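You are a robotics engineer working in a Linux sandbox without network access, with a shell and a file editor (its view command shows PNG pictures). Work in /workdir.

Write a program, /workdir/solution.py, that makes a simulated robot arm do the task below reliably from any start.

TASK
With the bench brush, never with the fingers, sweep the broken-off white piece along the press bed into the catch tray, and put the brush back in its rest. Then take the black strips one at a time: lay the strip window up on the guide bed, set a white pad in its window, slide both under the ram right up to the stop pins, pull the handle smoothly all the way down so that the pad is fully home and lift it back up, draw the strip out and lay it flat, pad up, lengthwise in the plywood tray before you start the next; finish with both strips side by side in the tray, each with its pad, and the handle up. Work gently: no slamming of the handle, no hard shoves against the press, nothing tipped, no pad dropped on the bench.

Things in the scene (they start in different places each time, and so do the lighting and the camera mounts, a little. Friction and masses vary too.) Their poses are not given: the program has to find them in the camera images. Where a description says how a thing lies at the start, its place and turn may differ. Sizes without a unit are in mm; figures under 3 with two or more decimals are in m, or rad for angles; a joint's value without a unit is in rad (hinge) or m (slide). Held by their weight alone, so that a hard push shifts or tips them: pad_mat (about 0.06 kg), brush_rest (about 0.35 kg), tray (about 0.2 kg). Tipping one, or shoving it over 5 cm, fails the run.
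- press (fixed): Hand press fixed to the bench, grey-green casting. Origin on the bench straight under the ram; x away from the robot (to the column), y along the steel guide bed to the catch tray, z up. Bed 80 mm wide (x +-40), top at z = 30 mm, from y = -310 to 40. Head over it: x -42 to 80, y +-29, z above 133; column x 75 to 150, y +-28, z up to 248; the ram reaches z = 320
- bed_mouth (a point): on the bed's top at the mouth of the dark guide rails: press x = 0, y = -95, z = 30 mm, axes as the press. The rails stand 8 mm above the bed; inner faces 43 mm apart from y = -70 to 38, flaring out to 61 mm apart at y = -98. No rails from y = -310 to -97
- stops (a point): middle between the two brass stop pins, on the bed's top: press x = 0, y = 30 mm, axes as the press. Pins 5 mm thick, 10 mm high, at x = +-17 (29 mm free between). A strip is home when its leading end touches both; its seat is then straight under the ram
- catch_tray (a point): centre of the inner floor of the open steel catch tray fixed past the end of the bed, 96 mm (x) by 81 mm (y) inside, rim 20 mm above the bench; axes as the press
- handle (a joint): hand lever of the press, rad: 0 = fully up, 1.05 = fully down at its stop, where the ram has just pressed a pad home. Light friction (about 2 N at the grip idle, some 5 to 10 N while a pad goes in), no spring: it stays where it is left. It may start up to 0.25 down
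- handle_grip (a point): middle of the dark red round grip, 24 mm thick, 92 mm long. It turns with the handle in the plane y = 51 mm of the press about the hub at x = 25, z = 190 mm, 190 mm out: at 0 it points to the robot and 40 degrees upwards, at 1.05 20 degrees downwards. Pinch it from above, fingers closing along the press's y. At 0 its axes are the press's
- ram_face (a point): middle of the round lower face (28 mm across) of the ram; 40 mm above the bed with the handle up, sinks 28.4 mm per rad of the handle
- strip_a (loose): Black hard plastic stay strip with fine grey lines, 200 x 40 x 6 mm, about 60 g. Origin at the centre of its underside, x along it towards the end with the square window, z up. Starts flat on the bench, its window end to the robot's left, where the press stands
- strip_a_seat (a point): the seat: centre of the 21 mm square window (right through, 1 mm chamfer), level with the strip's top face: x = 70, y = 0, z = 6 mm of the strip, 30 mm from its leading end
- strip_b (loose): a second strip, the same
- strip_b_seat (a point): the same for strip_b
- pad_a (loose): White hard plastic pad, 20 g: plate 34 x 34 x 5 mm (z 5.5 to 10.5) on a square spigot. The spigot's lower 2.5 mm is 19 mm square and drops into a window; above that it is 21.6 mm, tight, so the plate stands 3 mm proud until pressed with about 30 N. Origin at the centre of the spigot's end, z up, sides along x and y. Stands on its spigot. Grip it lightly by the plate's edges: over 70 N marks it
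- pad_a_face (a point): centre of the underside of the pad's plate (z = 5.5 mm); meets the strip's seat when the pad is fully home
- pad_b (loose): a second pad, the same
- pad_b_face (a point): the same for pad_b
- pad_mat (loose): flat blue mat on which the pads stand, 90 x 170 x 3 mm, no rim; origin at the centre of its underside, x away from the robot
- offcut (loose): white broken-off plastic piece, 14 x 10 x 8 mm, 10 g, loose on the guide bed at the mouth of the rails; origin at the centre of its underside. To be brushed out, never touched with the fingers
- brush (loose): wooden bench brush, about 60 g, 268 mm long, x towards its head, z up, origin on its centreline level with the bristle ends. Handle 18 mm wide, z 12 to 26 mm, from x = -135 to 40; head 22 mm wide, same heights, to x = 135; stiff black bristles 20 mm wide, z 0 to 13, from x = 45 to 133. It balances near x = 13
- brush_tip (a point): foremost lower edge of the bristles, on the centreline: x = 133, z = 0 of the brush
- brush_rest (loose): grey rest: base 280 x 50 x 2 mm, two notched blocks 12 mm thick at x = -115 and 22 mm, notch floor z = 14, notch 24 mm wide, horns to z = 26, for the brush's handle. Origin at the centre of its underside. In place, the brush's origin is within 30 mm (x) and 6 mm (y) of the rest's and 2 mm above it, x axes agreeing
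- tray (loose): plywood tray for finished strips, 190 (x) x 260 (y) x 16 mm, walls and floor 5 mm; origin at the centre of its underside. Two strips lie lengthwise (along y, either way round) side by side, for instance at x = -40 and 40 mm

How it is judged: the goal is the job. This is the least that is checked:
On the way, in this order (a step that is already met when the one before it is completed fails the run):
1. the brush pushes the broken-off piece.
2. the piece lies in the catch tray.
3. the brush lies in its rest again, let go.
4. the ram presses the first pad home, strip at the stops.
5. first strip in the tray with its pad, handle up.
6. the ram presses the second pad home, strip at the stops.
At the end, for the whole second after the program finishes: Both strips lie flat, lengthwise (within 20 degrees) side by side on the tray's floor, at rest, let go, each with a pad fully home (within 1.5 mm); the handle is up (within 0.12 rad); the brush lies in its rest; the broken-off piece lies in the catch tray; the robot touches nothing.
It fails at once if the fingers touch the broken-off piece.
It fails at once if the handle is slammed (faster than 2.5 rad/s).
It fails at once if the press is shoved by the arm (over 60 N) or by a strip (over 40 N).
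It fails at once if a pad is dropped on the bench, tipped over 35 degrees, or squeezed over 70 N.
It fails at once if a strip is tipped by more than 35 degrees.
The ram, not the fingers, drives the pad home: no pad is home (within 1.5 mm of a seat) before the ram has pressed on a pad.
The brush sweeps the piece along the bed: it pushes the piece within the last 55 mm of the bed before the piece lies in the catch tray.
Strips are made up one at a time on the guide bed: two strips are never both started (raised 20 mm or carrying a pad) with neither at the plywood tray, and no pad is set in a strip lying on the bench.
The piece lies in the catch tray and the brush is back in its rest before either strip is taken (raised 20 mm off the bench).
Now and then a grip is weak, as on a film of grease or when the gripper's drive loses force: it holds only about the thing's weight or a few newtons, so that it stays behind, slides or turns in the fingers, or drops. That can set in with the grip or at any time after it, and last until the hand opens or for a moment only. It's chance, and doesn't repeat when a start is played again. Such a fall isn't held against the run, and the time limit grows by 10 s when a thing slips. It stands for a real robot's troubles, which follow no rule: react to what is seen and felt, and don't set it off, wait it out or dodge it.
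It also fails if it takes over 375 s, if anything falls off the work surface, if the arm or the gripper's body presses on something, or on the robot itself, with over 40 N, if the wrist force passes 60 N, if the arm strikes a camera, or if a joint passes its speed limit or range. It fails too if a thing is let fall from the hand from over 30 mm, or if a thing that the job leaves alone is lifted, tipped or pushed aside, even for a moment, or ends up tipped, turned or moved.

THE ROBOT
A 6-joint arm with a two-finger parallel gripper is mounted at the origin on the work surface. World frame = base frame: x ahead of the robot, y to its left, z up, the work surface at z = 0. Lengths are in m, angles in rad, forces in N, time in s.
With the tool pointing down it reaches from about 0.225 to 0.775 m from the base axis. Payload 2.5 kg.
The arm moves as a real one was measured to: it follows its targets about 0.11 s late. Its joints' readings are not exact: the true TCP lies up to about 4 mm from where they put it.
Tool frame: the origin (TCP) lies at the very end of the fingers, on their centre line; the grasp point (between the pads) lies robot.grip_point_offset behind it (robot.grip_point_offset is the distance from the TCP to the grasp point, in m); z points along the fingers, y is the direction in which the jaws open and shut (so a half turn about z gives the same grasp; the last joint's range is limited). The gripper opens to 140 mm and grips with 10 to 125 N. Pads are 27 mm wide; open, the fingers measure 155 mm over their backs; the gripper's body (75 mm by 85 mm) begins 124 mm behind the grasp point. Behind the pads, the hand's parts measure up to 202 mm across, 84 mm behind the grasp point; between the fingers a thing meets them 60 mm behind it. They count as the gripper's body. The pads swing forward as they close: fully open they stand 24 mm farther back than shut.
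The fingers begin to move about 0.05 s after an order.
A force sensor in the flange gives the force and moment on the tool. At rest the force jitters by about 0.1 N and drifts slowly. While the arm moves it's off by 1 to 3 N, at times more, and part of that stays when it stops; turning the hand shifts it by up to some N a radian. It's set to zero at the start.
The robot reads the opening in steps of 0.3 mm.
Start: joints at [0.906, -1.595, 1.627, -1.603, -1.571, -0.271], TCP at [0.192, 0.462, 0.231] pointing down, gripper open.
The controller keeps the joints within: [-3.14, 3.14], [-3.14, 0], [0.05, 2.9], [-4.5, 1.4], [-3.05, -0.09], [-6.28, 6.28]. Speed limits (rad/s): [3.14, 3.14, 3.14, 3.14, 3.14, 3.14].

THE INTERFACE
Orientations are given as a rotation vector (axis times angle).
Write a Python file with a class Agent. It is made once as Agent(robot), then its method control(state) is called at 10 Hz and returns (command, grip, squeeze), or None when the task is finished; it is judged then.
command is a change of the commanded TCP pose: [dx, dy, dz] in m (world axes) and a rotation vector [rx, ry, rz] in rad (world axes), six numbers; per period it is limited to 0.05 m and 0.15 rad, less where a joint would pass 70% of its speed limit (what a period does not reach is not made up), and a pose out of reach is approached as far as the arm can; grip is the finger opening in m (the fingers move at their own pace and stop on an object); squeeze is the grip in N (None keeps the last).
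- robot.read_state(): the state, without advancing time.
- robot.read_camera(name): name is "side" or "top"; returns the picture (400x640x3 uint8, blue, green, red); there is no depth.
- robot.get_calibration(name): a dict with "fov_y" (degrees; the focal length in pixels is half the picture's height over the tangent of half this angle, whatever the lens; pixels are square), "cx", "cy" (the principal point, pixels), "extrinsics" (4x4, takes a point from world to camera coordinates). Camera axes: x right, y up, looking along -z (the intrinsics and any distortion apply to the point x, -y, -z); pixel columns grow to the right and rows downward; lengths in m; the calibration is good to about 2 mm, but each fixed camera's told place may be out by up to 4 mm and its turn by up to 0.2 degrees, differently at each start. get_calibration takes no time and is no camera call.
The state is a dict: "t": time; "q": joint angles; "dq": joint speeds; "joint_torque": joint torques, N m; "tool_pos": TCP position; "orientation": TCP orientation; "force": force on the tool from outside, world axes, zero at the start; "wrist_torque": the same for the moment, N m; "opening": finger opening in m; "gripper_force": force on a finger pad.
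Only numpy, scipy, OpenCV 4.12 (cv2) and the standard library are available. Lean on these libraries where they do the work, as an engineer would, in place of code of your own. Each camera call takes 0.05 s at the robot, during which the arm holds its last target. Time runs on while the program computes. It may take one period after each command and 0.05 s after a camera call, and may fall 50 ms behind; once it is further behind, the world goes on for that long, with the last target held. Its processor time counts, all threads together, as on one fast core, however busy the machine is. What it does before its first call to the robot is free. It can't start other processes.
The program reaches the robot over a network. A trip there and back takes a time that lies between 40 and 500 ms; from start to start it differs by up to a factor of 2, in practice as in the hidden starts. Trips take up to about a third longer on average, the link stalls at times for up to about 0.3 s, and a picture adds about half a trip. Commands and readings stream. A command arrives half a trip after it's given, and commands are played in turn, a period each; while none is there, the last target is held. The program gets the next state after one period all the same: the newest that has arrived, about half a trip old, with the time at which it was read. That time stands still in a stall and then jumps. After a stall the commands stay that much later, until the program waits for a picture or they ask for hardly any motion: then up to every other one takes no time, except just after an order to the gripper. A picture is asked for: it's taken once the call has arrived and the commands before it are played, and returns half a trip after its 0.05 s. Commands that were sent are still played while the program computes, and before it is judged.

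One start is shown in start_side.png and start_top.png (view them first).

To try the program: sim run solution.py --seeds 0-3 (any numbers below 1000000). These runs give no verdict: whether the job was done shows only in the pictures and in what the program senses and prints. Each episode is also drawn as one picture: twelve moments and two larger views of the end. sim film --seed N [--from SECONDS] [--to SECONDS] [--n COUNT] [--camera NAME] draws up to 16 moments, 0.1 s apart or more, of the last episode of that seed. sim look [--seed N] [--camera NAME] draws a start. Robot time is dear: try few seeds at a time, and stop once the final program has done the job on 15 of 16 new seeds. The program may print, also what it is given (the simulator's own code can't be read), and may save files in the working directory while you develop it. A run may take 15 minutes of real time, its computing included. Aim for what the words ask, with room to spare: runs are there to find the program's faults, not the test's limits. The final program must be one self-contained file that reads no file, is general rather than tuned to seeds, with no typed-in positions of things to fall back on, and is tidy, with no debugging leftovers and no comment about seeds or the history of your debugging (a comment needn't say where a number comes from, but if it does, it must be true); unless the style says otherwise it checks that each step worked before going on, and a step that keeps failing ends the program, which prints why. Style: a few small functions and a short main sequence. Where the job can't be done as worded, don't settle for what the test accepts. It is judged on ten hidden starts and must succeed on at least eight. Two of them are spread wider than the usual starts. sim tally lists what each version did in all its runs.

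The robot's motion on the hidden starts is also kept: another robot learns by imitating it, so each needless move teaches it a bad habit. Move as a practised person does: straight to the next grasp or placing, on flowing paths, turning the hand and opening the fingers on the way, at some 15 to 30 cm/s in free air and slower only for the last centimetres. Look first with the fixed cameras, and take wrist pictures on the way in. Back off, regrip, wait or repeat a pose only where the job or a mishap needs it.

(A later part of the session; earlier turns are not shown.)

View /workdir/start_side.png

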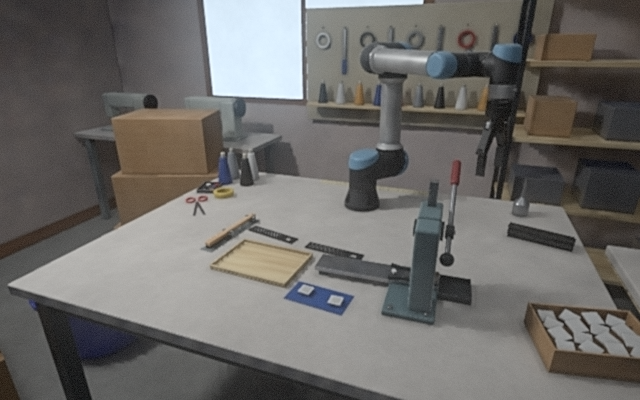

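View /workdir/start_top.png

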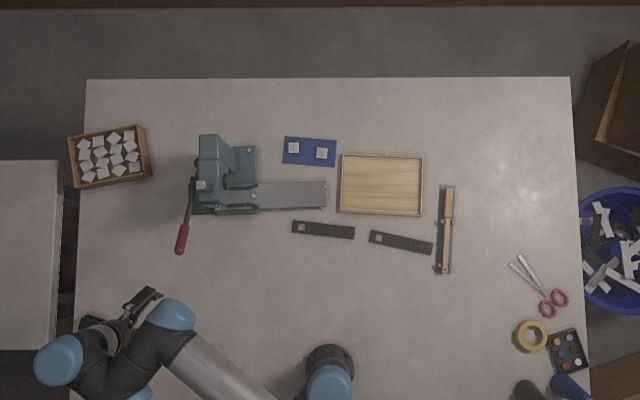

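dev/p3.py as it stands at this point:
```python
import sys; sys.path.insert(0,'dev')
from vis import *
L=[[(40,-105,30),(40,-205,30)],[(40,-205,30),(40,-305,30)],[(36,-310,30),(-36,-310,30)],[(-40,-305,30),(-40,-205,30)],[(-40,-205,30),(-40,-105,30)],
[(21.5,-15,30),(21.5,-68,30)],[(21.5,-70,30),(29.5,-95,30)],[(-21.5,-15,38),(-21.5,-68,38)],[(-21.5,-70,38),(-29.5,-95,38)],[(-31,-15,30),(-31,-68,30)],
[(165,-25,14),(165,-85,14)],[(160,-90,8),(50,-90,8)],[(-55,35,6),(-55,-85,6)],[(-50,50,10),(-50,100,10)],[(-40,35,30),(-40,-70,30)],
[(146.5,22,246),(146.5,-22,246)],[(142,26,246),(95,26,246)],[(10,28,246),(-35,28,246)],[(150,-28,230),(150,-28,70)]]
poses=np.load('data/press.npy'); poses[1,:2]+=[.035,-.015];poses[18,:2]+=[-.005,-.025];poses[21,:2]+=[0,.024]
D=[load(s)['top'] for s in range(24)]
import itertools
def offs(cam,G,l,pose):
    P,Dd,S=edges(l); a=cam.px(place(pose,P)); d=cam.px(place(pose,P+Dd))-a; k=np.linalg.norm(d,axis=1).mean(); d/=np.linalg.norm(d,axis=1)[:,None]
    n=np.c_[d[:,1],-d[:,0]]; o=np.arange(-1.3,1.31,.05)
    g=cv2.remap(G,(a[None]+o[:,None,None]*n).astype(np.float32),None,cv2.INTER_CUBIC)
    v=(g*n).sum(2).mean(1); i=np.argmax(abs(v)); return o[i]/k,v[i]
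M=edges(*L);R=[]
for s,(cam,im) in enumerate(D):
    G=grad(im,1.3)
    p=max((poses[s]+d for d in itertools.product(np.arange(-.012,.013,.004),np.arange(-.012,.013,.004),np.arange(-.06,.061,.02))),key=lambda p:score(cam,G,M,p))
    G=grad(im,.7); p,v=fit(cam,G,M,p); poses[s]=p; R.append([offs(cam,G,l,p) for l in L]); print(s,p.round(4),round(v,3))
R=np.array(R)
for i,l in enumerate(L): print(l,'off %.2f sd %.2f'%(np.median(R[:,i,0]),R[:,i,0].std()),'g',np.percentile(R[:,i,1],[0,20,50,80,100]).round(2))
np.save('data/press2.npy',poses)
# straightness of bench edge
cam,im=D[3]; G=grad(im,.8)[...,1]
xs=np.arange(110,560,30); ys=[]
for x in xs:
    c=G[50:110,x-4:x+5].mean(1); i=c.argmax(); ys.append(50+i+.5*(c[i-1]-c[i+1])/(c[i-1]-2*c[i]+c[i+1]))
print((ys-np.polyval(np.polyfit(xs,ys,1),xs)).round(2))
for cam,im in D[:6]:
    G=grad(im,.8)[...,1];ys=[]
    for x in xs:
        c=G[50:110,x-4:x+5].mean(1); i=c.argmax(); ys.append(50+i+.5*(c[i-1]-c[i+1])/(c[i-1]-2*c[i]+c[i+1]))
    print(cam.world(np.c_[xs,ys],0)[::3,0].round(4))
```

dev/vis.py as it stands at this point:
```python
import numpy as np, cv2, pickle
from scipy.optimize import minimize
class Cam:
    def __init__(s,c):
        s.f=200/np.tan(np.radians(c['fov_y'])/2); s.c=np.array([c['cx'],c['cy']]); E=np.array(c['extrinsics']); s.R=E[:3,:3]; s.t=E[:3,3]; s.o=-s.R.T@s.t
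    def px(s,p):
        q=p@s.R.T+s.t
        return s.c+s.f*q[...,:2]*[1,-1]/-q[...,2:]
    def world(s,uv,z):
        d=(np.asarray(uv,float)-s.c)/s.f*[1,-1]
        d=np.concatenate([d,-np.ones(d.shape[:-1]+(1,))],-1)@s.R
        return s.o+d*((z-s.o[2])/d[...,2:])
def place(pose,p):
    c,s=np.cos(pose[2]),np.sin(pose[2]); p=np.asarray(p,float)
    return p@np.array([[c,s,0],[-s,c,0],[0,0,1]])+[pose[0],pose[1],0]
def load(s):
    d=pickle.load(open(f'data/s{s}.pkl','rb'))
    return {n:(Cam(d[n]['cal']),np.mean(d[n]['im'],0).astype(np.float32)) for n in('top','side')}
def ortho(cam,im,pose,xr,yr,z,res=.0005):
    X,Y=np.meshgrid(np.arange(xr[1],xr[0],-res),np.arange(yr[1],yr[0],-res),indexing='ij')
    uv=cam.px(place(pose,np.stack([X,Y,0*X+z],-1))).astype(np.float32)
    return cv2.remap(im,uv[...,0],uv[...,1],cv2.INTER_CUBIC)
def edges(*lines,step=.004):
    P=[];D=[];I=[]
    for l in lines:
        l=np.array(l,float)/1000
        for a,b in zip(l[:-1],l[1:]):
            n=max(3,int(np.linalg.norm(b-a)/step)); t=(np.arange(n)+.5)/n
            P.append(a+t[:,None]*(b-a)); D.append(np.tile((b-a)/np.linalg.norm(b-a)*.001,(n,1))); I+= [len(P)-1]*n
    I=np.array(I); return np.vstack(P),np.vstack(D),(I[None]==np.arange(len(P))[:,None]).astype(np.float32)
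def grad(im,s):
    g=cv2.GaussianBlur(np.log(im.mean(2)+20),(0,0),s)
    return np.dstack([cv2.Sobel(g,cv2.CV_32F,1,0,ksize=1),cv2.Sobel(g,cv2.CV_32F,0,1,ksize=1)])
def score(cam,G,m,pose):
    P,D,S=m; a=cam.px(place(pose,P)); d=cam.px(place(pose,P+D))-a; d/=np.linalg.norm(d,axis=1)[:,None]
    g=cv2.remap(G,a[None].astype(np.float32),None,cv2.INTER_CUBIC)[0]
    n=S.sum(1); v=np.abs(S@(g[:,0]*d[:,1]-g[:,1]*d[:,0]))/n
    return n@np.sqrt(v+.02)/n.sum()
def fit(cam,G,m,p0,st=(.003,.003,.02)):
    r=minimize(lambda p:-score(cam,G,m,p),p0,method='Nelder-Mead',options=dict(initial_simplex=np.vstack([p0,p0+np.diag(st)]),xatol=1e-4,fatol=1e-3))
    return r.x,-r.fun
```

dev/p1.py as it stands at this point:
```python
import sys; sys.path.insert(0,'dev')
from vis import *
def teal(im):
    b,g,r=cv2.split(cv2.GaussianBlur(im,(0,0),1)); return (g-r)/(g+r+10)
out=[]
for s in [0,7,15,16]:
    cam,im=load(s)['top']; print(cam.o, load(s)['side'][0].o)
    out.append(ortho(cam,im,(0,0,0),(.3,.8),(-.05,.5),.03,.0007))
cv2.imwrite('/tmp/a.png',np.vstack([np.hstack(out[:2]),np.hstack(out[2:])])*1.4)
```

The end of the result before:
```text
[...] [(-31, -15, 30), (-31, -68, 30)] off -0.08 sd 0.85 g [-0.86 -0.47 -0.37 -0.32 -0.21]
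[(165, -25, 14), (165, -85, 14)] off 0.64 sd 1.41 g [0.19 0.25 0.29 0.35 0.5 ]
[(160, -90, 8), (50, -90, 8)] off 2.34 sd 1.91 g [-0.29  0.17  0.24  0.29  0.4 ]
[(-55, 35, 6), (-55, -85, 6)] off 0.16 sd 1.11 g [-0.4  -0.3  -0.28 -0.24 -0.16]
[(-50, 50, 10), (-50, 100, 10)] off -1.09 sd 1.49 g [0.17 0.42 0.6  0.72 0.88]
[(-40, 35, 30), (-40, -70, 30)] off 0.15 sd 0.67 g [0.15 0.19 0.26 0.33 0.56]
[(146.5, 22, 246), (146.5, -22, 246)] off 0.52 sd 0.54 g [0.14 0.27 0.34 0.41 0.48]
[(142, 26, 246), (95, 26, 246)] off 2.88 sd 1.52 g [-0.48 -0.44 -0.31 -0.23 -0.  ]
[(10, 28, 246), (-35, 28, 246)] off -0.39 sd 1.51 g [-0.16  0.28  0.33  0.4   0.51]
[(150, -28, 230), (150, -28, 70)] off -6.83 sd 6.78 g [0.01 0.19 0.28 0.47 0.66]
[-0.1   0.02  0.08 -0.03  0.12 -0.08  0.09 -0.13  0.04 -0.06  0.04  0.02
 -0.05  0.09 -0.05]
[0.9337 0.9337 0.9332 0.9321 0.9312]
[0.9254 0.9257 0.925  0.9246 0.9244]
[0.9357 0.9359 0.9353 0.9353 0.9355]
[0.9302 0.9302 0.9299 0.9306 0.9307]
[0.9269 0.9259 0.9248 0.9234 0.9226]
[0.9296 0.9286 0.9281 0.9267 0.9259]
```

```bash
cd /workdir; sed -i 's/v=np.abs(S@(g\[:,0\]\*d\[:,1\]-g\[:,1\]\*d\[:,0\]))\/n/v=(S@(g[:,0]*d[:,1]-g[:,1]*d[:,0]))\/n/; s/return n@np.sqrt(v+.02)\/n.sum()/return n@np.arcsinh(v*5)\/n.sum()/' dev/vis.py
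python3 - <<'E'
s=open('dev/p3.py').read()
a=s.index('L=[');b=s.index('poses=np.load')
s=s[:a]+'''L=[[(21.5,-68,30),(21.5,-15,30)],[(29.5,-95,30),(21.5,-70,30)],[(-21.5,-15,38),(-21.5,-68,38)],[(-21.5,-70,38),(-29.5,-95,38)],[(-31,-68,30),(-31,-15,30)],
[(165,-25,14),(165,-85,14)],[(160,-90,8),(50,-90,8)],[(-55,-85,6),(-55,35,6)],[(-50,50,10),(-50,100,10)],[(-40,35,30),(-40,-70,30)],
[(146.5,22,246),(146.5,-22,246)],[(95,26,246),(142,26,246)],[(10,28,246),(-35,28,246)],[(150,-28,230),(150,-28,110)]]
'''+s[b:s.index('# straight')]
s=s.replace('np.argmax(abs(v))','np.argmax(v)').replace("; print(s,p.round(4),round(v,3))","; print(s,p.round(4),round(v,3),end=' | ')").replace('-.012,.013','-.02,.021')
open('dev/p3.py','w').write(s)
E
python3 dev/p3.py
```

```text
0 [ 0.4989  0.1829 -0.0378] 1.138 | 1 [0.5201 0.3618 0.0555] 1.162 | 2 [ 0.5118  0.2812 -0.036 ] 1.272 | 3 [0.5493 0.2655 0.016 ] 1.272 | 4 [ 0.5546  0.2408 -0.0506] 0.997 | 5 [ 0.5215  0.3403 -0.0153] 1.339 | 6 [ 0.5283  0.2392 -0.0132] 0.89 | 7 [ 0.5315  0.3067 -0.0186] 1.098 | 8 [0.5734 0.304  0.0397] 1.172 | 9 [0.5319 0.257  0.0366] 1.263 | 10 [ 0.5758  0.288  -0.0247] 0.94 | 11 [ 0.5164  0.2931 -0.0514] 1.095 | 12 [ 0.5774  0.3064 -0.0266] 1.122 | 13 [ 0.5955  0.3247 -0.0184] 1.264 | 14 [0.5489 0.2409 0.0417] 1.196 | 15 [ 0.5456  0.2797 -0.0394] 1.105 | 16 [ 0.5585  0.2446 -0.0086] 1.104 | 17 [ 0.5257  0.3196 -0.0035] 1.111 | 18 [ 0.5888  0.3045 -0.0378] 0.976 | 19 [ 0.5588  0.2902 -0.0355] 0.979 | 20 [0.5263 0.2792 0.0055] 1.144 | 21 [ 0.5479  0.366  -0.0271] 1.034 | 22 [0.5604 0.2998 0.0414] 1.044 | 23 [ 0.5186  0.2354 -0.0337] 1.18 | [(21.5, -68, 30), (21.5, -15, 30)] off 0.00 sd 0.99 g [0.2  0.23 0.34 0.41 0.64]
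[(29.5, -95, 30), (21.5, -70, 30)] off 0.31 sd 0.55 g [0.25 0.32 0.39 0.44 0.52]
[(-21.5, -15, 38), (-21.5, -68, 38)] off 0.62 sd 0.66 g [0.17 0.32 0.39 0.48 0.85]
[(-21.5, -70, 38), (-29.5, -95, 38)] off 0.62 sd 1.02 g [0.26 0.32 0.39 0.47 0.55]
[(-31, -68, 30), (-31, -15, 30)] off 0.00 sd 0.81 g [0.21 0.32 0.37 0.47 0.82]
[(165, -25, 14), (165, -85, 14)] off 0.72 sd 1.24 g [0.19 0.24 0.29 0.35 0.5 ]
[(160, -90, 8), (50, -90, 8)] off 2.02 sd 1.16 g [0.13 0.2  0.25 0.31 0.4 ]
[(-55, -85, 6), (-55, 35, 6)] off -0.32 sd 1.00 g [0.16 0.24 0.29 0.3  0.4 ]
[(-50, 50, 10), (-50, 100, 10)] off -1.08 sd 1.43 g [0.17 0.42 0.6  0.72 0.89]
[(-40, 35, 30), (-40, -70, 30)] off 0.23 sd 0.73 g [0.1  0.19 0.26 0.34 0.54]
[(146.5, 22, 246), (146.5, -22, 246)] off 0.59 sd 0.56 g [0.24 0.3  0.34 0.41 0.48]
[(95, 26, 246), (142, 26, 246)] off -2.14 sd 1.17 g [0.22 0.24 0.32 0.43 0.48]
[(10, 28, 246), (-35, 28, 246)] off -0.59 sd 1.10 g [0.11 0.26 0.33 0.4  0.51]
[(150, -28, 230), (150, -28, 110)] off -8.23 sd 5.73 g [0.04 0.22 0.32 0.49 0.71]
```

```bash
cd /workdir; cat > dev/p4.py <<'E'
import sys; sys.path.insert(0,'dev')
from vis import *
import itertools
L=[[(21.5,-68,30),(21.5,-15,30)],[(29.5,-95,30),(21.5,-70,30)],[(-21.5,-15,38),(-21.5,-68,38)],[(-21.5,-70,38),(-29.5,-95,38)],[(-31,-68,30),(-31,-15,30)],
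[(165,-25,14),(165,-85,14)],[(160,-90,8),(105,-90,8)],[(105,-90,8),(50,-90,8)],[(-55,-85,6),(-55,-25,6)],[(-55,-25,6),(-55,35,6)],[(-40,35,30),(-40,-20,30)],[(-40,-20,30),(-40,-70,30)],
[(146.5,22,246),(146.5,-22,246)],[(95,28,246),(142,28,246)],[(10,28,246),(-35,28,246)]]
L=np.array(L,float)
poses=np.load('data/press2.npy')
D=[load(s)['top'] for s in range(24)]
def offs(cam,G,l,pose):
    d=l[1]-l[0]; n=np.array([-d[1],d[0],0])/np.linalg.norm(d); o=np.arange(-4,4.01,.1)
    v=[score(cam,G,edges(l+n*k),pose) for k in o]; i=np.argmax(v); return o[i],v[i],*n
Gs=[grad(im,.8) for c,im in D]
for it in range(3):
    M=edges(*L);R=[]
    for s,(cam,im) in enumerate(D):
        p,v=fit(cam,Gs[s],M,poses[s]); poses[s]=p; R.append([offs(cam,Gs[s],l,p) for l in L])
    R=np.array(R); m=np.median(R,0); L+=(m[:,:1]*m[:,2:])[:,None]
for i,l in enumerate(L): print(l.round(1).tolist(),'off %.2f sd %.2f'%(np.median(R[:,i,0]),R[:,i,0].std()))
print(poses.round(4))
np.save('data/press3.npy',poses)
rows=[]
for s,(cam,im) in enumerate(D):
    a=ortho(cam,im,poses[s],(-.06,.06),(-.33,.06),.03,.0005); a=np.clip(a*1.5,0,255).astype(np.uint8)
    for x in(40,200): a[x,::12]=(0,0,255); a[x,1::12]=(0,0,255)
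    a[::6,740]=(0,0,255)
    rows.append(a)
cv2.imwrite('/tmp/a.png',np.vstack([np.hstack(rows[i:i+3]) for i in range(0,24,3)]))
E
python3 dev/p4.py
```

View /tmp/a.png

```text
[[21.1, -68.0, 30.0], [21.1, -15.0, 30.0]] off 0.05 sd 1.00
[[29.9, -94.9, 30.0], [21.9, -69.9, 30.0]] off 0.05 sd 0.66
[[-21.1, -15.0, 38.0], [-21.1, -68.0, 38.0]] off 0.00 sd 0.65
[[-20.5, -70.3, 38.0], [-28.5, -95.3, 38.0]] off 0.05 sd 0.95
[[-31.2, -68.0, 30.0], [-31.2, -15.0, 30.0]] off 0.05 sd 0.65
[[165.8, -25.0, 14.0], [165.8, -85.0, 14.0]] off 0.00 sd 1.41
[[160.0, -89.2, 8.0], [105.0, -89.2, 8.0]] off 0.00 sd 0.77
[[105.0, -89.8, 8.0], [50.0, -89.8, 8.0]] off 0.05 sd 0.54
[[-54.9, -85.0, 6.0], [-54.9, -25.0, 6.0]] off 0.05 sd 1.21
[[-55.9, -25.0, 6.0], [-55.9, 35.0, 6.0]] off 0.10 sd 1.61
[[-41.0, 35.0, 30.0], [-41.0, -20.0, 30.0]] off 0.00 sd 0.71
[[-40.1, -20.0, 30.0], [-40.1, -70.0, 30.0]] off -0.05 sd 0.91
[[146.2, 22.0, 246.0], [146.2, -22.0, 246.0]] off -0.10 sd 0.62
[[95.0, 26.6, 246.0], [142.0, 26.6, 246.0]] off 0.00 sd 0.67
[[10.0, 29.5, 246.0], [-35.0, 29.5, 246.0]] off 0.00 sd 1.06
[[ 0.4998  0.1818 -0.0556]
 [ 0.5214  0.3609  0.0368]
 [ 0.5131  0.281  -0.0631]
 [ 0.5507  0.2655 -0.0103]
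 [ 0.5545  0.2404 -0.0496]
 [ 0.5228  0.3392 -0.0413]
 [ 0.5287  0.2384 -0.0199]
 [ 0.5327  0.306  -0.0358]
 [ 0.5745  0.304   0.0177]
 [ 0.533   0.2561  0.0164]
 [ 0.5767  0.2867 -0.0394]
 [ 0.5162  0.2931 -0.0504]
 [ 0.5783  0.3039 -0.0517]
 [ 0.597   0.3237 -0.0506]
 [ 0.5498  0.2404  0.0225]
 [ 0.5467  0.2795 -0.0595]
 [ 0.5596  0.2445 -0.0287]
 [ 0.527   0.3194 -0.0301]
 [ 0.5902  0.306  -0.0684]
 [ 0.5597  0.2897 -0.0501]
 [ 0.5271  0.2786 -0.0103]
 [ 0.5493  0.3657 -0.0465]
 [ 0.5627  0.3033 -0.008 ]
 [ 0.5195  0.2345 -0.0479]]
```

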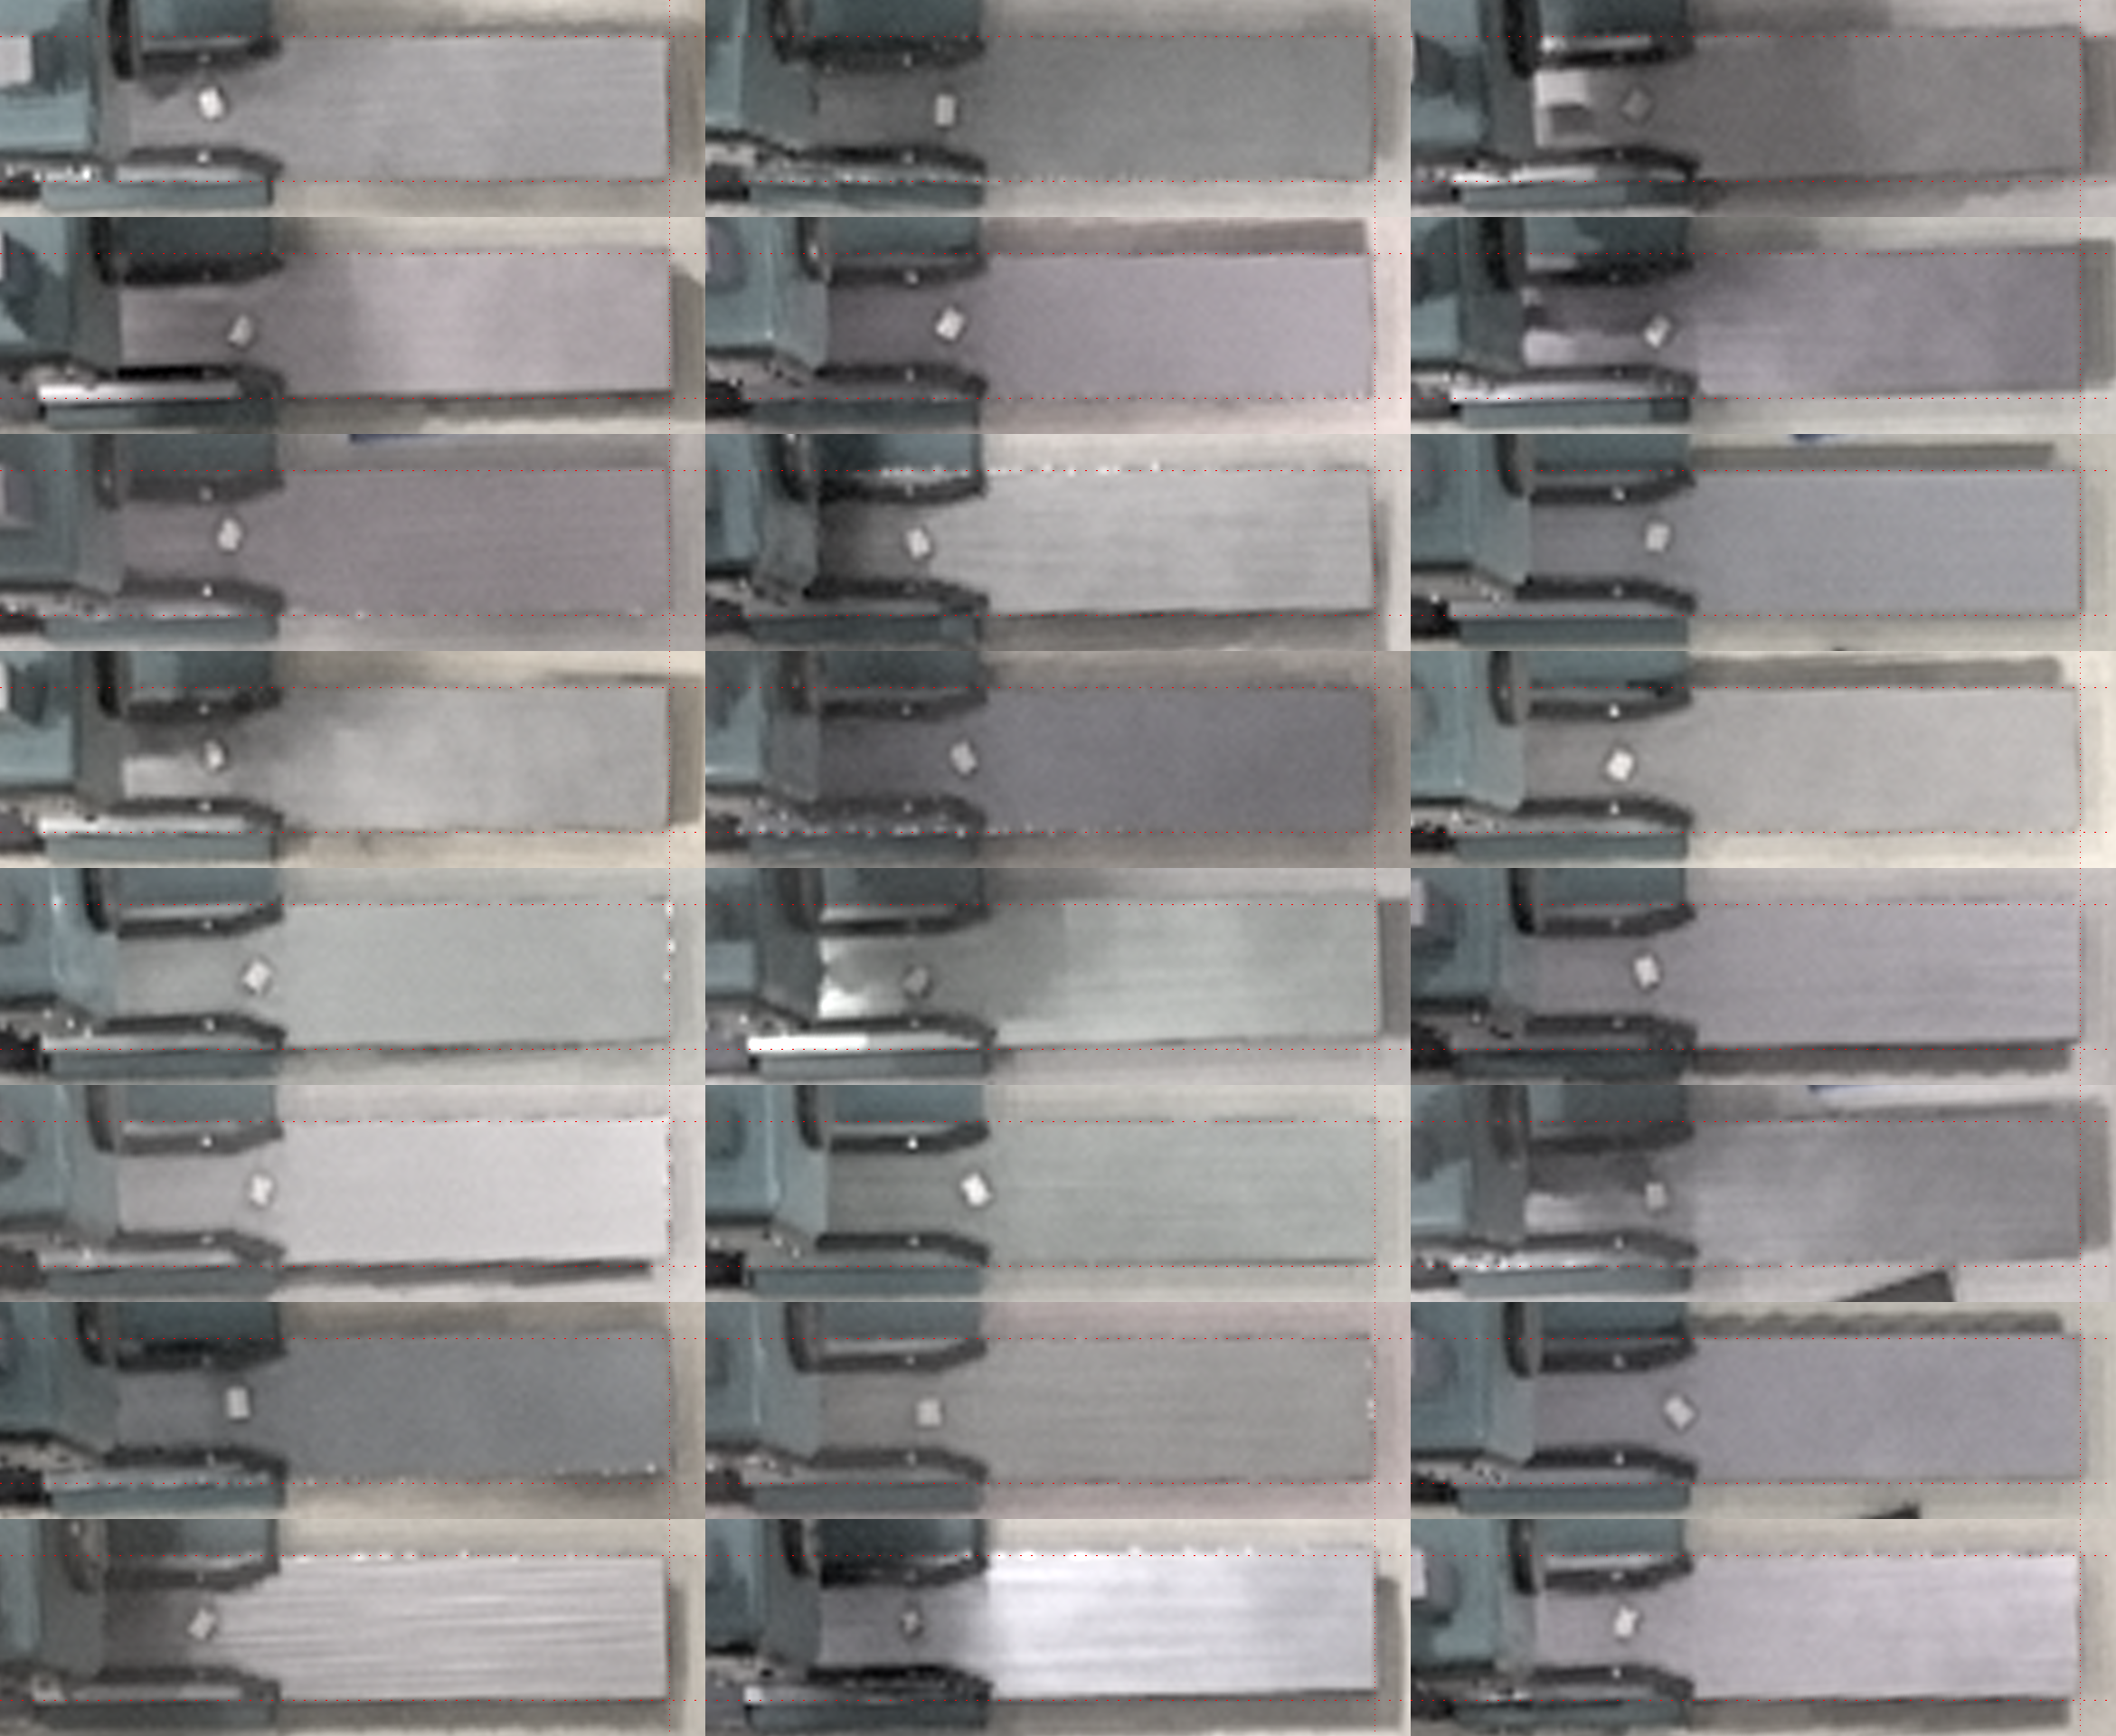

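```bash
cd /workdir; cat > dev/p5.py <<'E'
import sys; sys.path.insert(0,'dev')
from vis import *
L=[[(21.5,-68,30),(21.5,-15,30)],[(29.5,-95,30),(21.5,-70,30)],[(-21.5,-15,38),(-21.5,-68,38)],[(-21.5,-70,38),(-29.5,-95,38)],[(-31,-68,30),(-31,-15,30)],
[(165,-25,14),(165,-85,14)],[(160,-90,8),(50,-90,8)],[(-55,-85,6),(-55,35,6)],[(-40,35,30),(-40,-70,30)],
[(146.5,22,246),(146.5,-22,246)],[(95,28,246),(142,28,246)],[(10,28,246),(-35,28,246)]]
L=np.array(L,float)
poses=np.load('data/press3.npy')
DD=[load(s) for s in range(24)];D=[d['top'] for d in DD]
def streak(cam,im,p):
    def e(a):
        o=ortho(cam,im,(*place(p,(0,-.07,0))[:2],a),(-.047,.047),(-.235,-.035),.03,.001)
        return np.sum(np.diff(o.mean(1),axis=0)**2)
    A=p[2]+np.arange(-.05,.05,.002); return A[np.argmax([e(a) for a in A])]
def offs(cam,G,l,pose):
    d=l[1]-l[0]; n=np.array([-d[1],d[0],0])/np.linalg.norm(d); o=np.arange(-4,4.01,.1)
    v=[score(cam,G,edges(l+n*k),pose) for k in o]; i=np.argmax(v); return o[i],v[i],*n
def grad(im,s):
    g=cv2.GaussianBlur(im.mean(2)/np.median(im),(0,0),s)*1.4
    return np.dstack([cv2.Sobel(g,cv2.CV_32F,1,0,ksize=1),cv2.Sobel(g,cv2.CV_32F,0,1,ksize=1)])
Gs=[grad(im,.8) for c,im in D]
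for s,(cam,im) in enumerate(D):
    a=streak(cam,im,poses[s]); b=streak(*DD[s]['side'],poses[s]); print(s,round(a-poses[s,2],3),round(a-b,3)); poses[s,2]=a
for it in range(3):
    M=edges(*L);R=[]
    for s,(cam,im) in enumerate(D):
        r=minimize(lambda p:-score(cam,Gs[s],M,[*p,poses[s,2]]),poses[s,:2],method='Nelder-Mead',options=dict(initial_simplex=poses[s,:2]+np.array([[0,0],[.002,0],[0,.002]]),xatol=1e-4)); poses[s,:2]=r.x; R.append([offs(cam,Gs[s],l,poses[s]) for l in L])
    R=np.array(R); m=np.median(R,0); L+=(m[:,:1]*m[:,2:])[:,None]
for i,l in enumerate(L): print(l.round(1).tolist(),'off %.2f sd %.2f'%(np.median(R[:,i,0]),R[:,i,0].std()))
np.save('data/press4.npy',poses)
rows=[]
for s,(cam,im) in enumerate(D):
    a=ortho(cam,im,poses[s],(-.06,.06),(-.33,.06),.03,.0005); a=np.clip(a*1.5,0,255).astype(np.uint8)
    for x in(40,200): a[x,::12]=(0,0,255); a[x,1::12]=(0,0,255)
    a[::6,740]=(0,0,255)
    rows.append(a)
cv2.imwrite('/tmp/a.png',np.vstack([np.hstack(rows[i:i+3]) for i in range(0,24,3)]))
E
python3 dev/p5.py
```

View /tmp/a.png

```text
0 0.01 0.02
1 0.006 0.014
2 0.02 -0.008
3 0.016 0.066
4 0.006 -0.03
5 0.032 0.002
6 0.01 -0.02
7 0.01 -0.006
8 0.004 0.026
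9 0.018 -0.004
10 0.008 0.014
11 0.002 -0.024
12 0.018 0.002
13 0.032 0.044
14 0.018 0.014
15 0.014 0.0
16 0.006 0.0
17 0.034 0.084
18 -0.018 -0.052
19 0.008 -0.002
20 0.01 -0.034
21 0.006 -0.014
22 0.024 0.006
23 0.004 -0.006
[[20.6, -68.0, 30.0], [20.6, -15.0, 30.0]] off 0.15 sd 1.00
[[29.4, -95.0, 30.0], [21.4, -70.0, 30.0]] off 0.00 sd 0.58
[[-20.8, -15.0, 38.0], [-20.8, -68.0, 38.0]] off 0.00 sd 0.76
[[-21.1, -70.1, 38.0], [-29.1, -95.1, 38.0]] off 0.05 sd 1.05
[[-31.5, -68.0, 30.0], [-31.5, -15.0, 30.0]] off 0.05 sd 0.67
[[165.7, -25.0, 14.0], [165.7, -85.0, 14.0]] off -0.05 sd 1.60
[[160.0, -89.7, 8.0], [50.0, -89.7, 8.0]] off 0.05 sd 0.73
[[-55.4, -85.0, 6.0], [-55.4, 35.0, 6.0]] off 0.00 sd 1.30
[[-40.4, 35.0, 30.0], [-40.4, -70.0, 30.0]] off -0.10 sd 0.69
[[146.7, 22.0, 246.0], [146.7, -22.0, 246.0]] off -0.05 sd 0.65
[[95.0, 26.4, 246.0], [142.0, 26.4, 246.0]] off -0.10 sd 0.85
[[10.0, 29.9, 246.0], [-35.0, 29.9, 246.0]] off 0.05 sd 1.55
```

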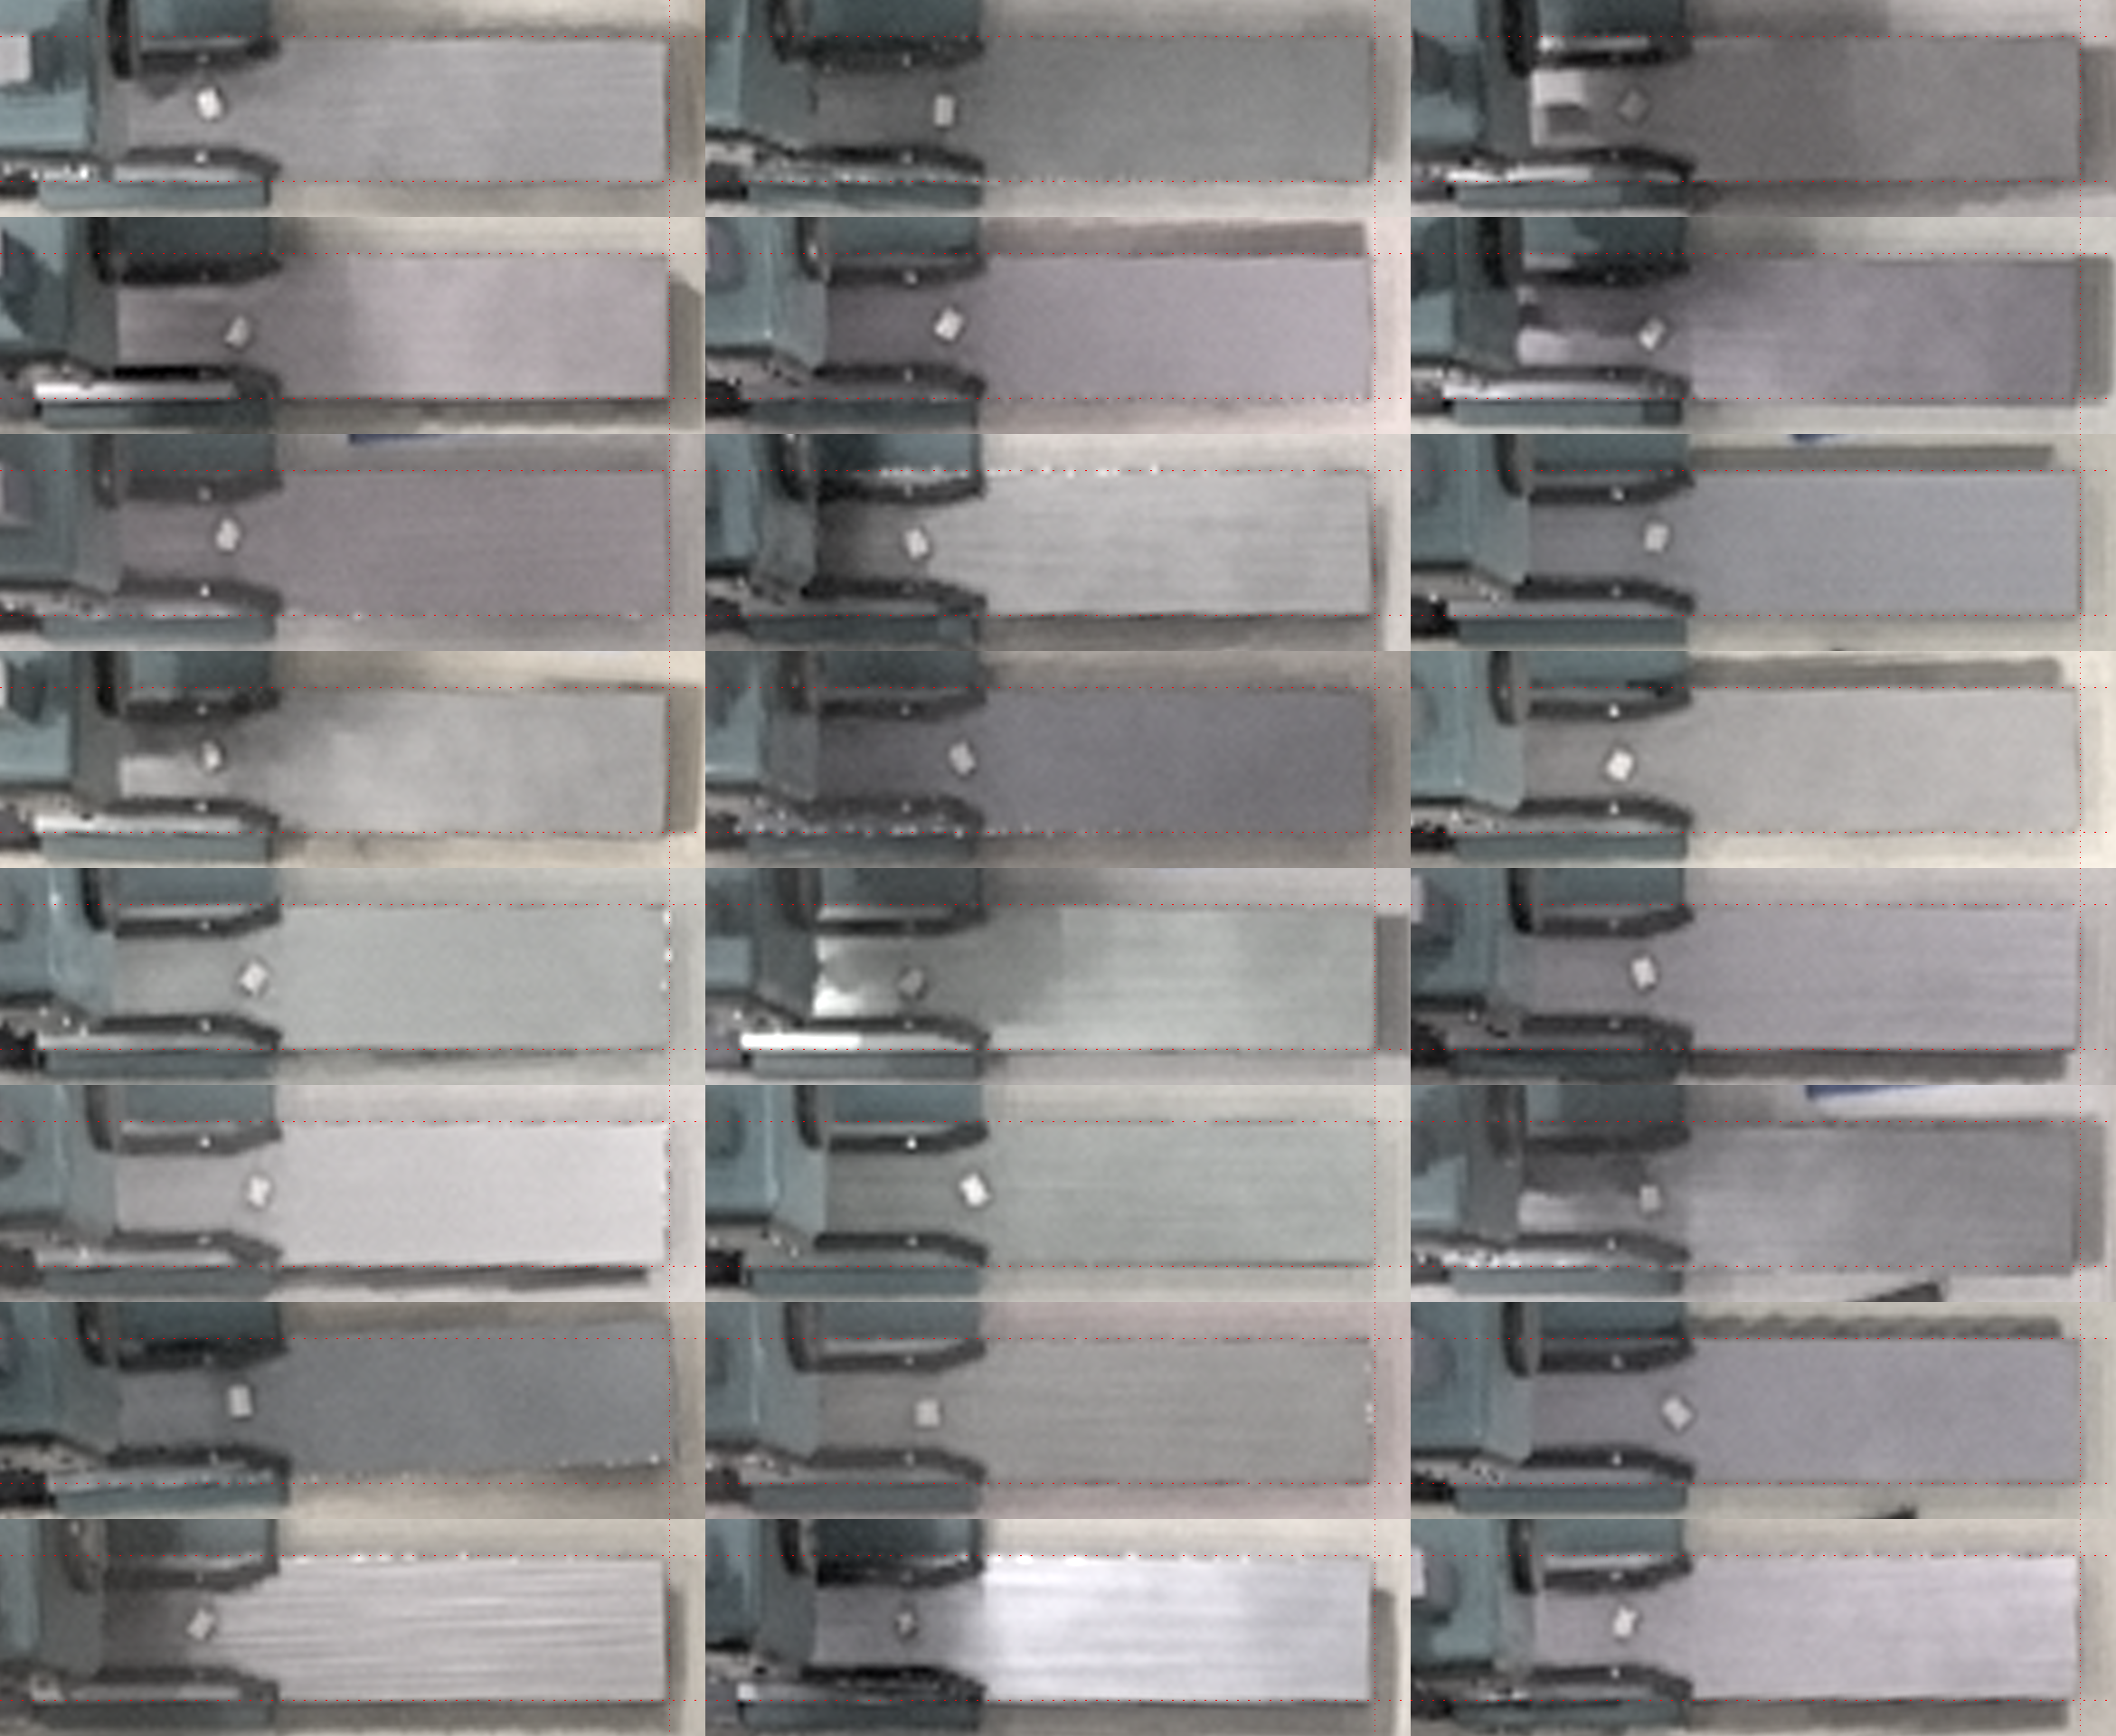

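```bash
cd /workdir; cat > dev/p6.py <<'E'
import sys; sys.path.insert(0,'dev')
from vis import *
poses=np.load('data/press4.npy')
DD=[load(s) for s in range(24)];D=[d['top'] for d in DD]
def streak(cam,im,p,s0,s1,y1,k=1):
    im=cv2.GaussianBlur(im,(0,0),s0)-cv2.GaussianBlur(im,(0,0),s1)
    def e(a):
        o=ortho(cam,im,(*place(p,(0,-.07,0))[:2],a),(-.047,.047),(-.235,y1),.03,.001)
        return sum(np.sum(np.diff(q.mean(1),axis=0)**2) for q in np.array_split(o,k,1))
    A=p[2]+np.arange(-.05,.05,.002); return A[np.argmax([e(a) for a in A])]
for s,(cam,im) in enumerate(D):
    print(s,poses[s,2].round(3),np.round([streak(cam,im,poses[s],*a) for a in [(.5,1,-.035),(.7,1.5,-.035),(.5,1,.055),(.7,1.5,.055),(.5,1,.055,2)]],3))
# colours
out=[]
for s in range(0,24,2):
    cam,im=D[s]; bg=np.median(im[100:300,150:500].reshape(-1,3),0); n=cv2.GaussianBlur(im,(0,0),.8)/bg
    b,g,r=cv2.split(n); m=n.mean(2)
    o=np.dstack([(b/(r+.01)>1.5),((g/(r+.01)>1.08)&(b<1.2*g)),(r/(b+.01)>1.25)])*255.
    o[(m<.6)&(o.sum(2)==0)]=128; o[(r>1.7*g)]=(255,0,255)
    out.append(o[80:320,120:520])
cv2.imwrite('/tmp/a.png',np.vstack([np.hstack(out[i:i+4]) for i in range(0,12,4)]).astype(np.uint8))
E
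python3 dev/p6.py
```

View /tmp/a.png

```text
0 -0.046 [-0.052 -0.048 -0.048 -0.048 -0.046]
1 0.043 [0.037 0.029 0.015 0.005 0.029]
2 -0.043 [-0.037 -0.041 -0.045 -0.049 -0.047]
3 0.006 [0.006 0.004 0.006 0.006 0.01 ]
4 -0.044 [-0.044 -0.042 -0.044 -0.046 -0.042]
5 -0.009 [-0.011 -0.013 -0.009 -0.007 -0.013]
6 -0.01 [-0.008 -0.01  -0.008 -0.008 -0.018]
7 -0.026 [-0.026 -0.028 -0.028 -0.028 -0.026]
8 0.022 [0.024 0.022 0.026 0.026 0.024]
9 0.034 [0.032 0.032 0.032 0.032 0.032]
10 -0.031 [-0.031 -0.027 -0.035 -0.035 -0.039]
11 -0.048 [-0.05  -0.048 -0.044 -0.044 -0.048]
12 -0.034 [-0.034 -0.036 -0.034 -0.034 -0.03 ]
13 -0.019 [-0.019 -0.023 -0.015 -0.017 -0.017]
14 0.04 [0.04  0.04  0.038 0.038 0.036]
15 -0.046 [-0.046 -0.048 -0.046 -0.048 -0.048]
16 -0.023 [-0.023 -0.021 -0.015 -0.013 -0.025]
17 0.004 [-0.002 -0.002 -0.     0.002 -0.012]
18 -0.086 [-0.066 -0.078 -0.086 -0.124 -0.076]
19 -0.042 [-0.042 -0.042 -0.042 -0.042 -0.036]
20 -0.0 [-0.    -0.    -0.     0.004 -0.   ]
21 -0.041 [-0.041 -0.043 -0.043 -0.045 -0.041]
22 0.016 [0.014 0.01  0.018 0.014 0.014]
23 -0.044 [-0.044 -0.044 -0.044 -0.044 -0.042]
```

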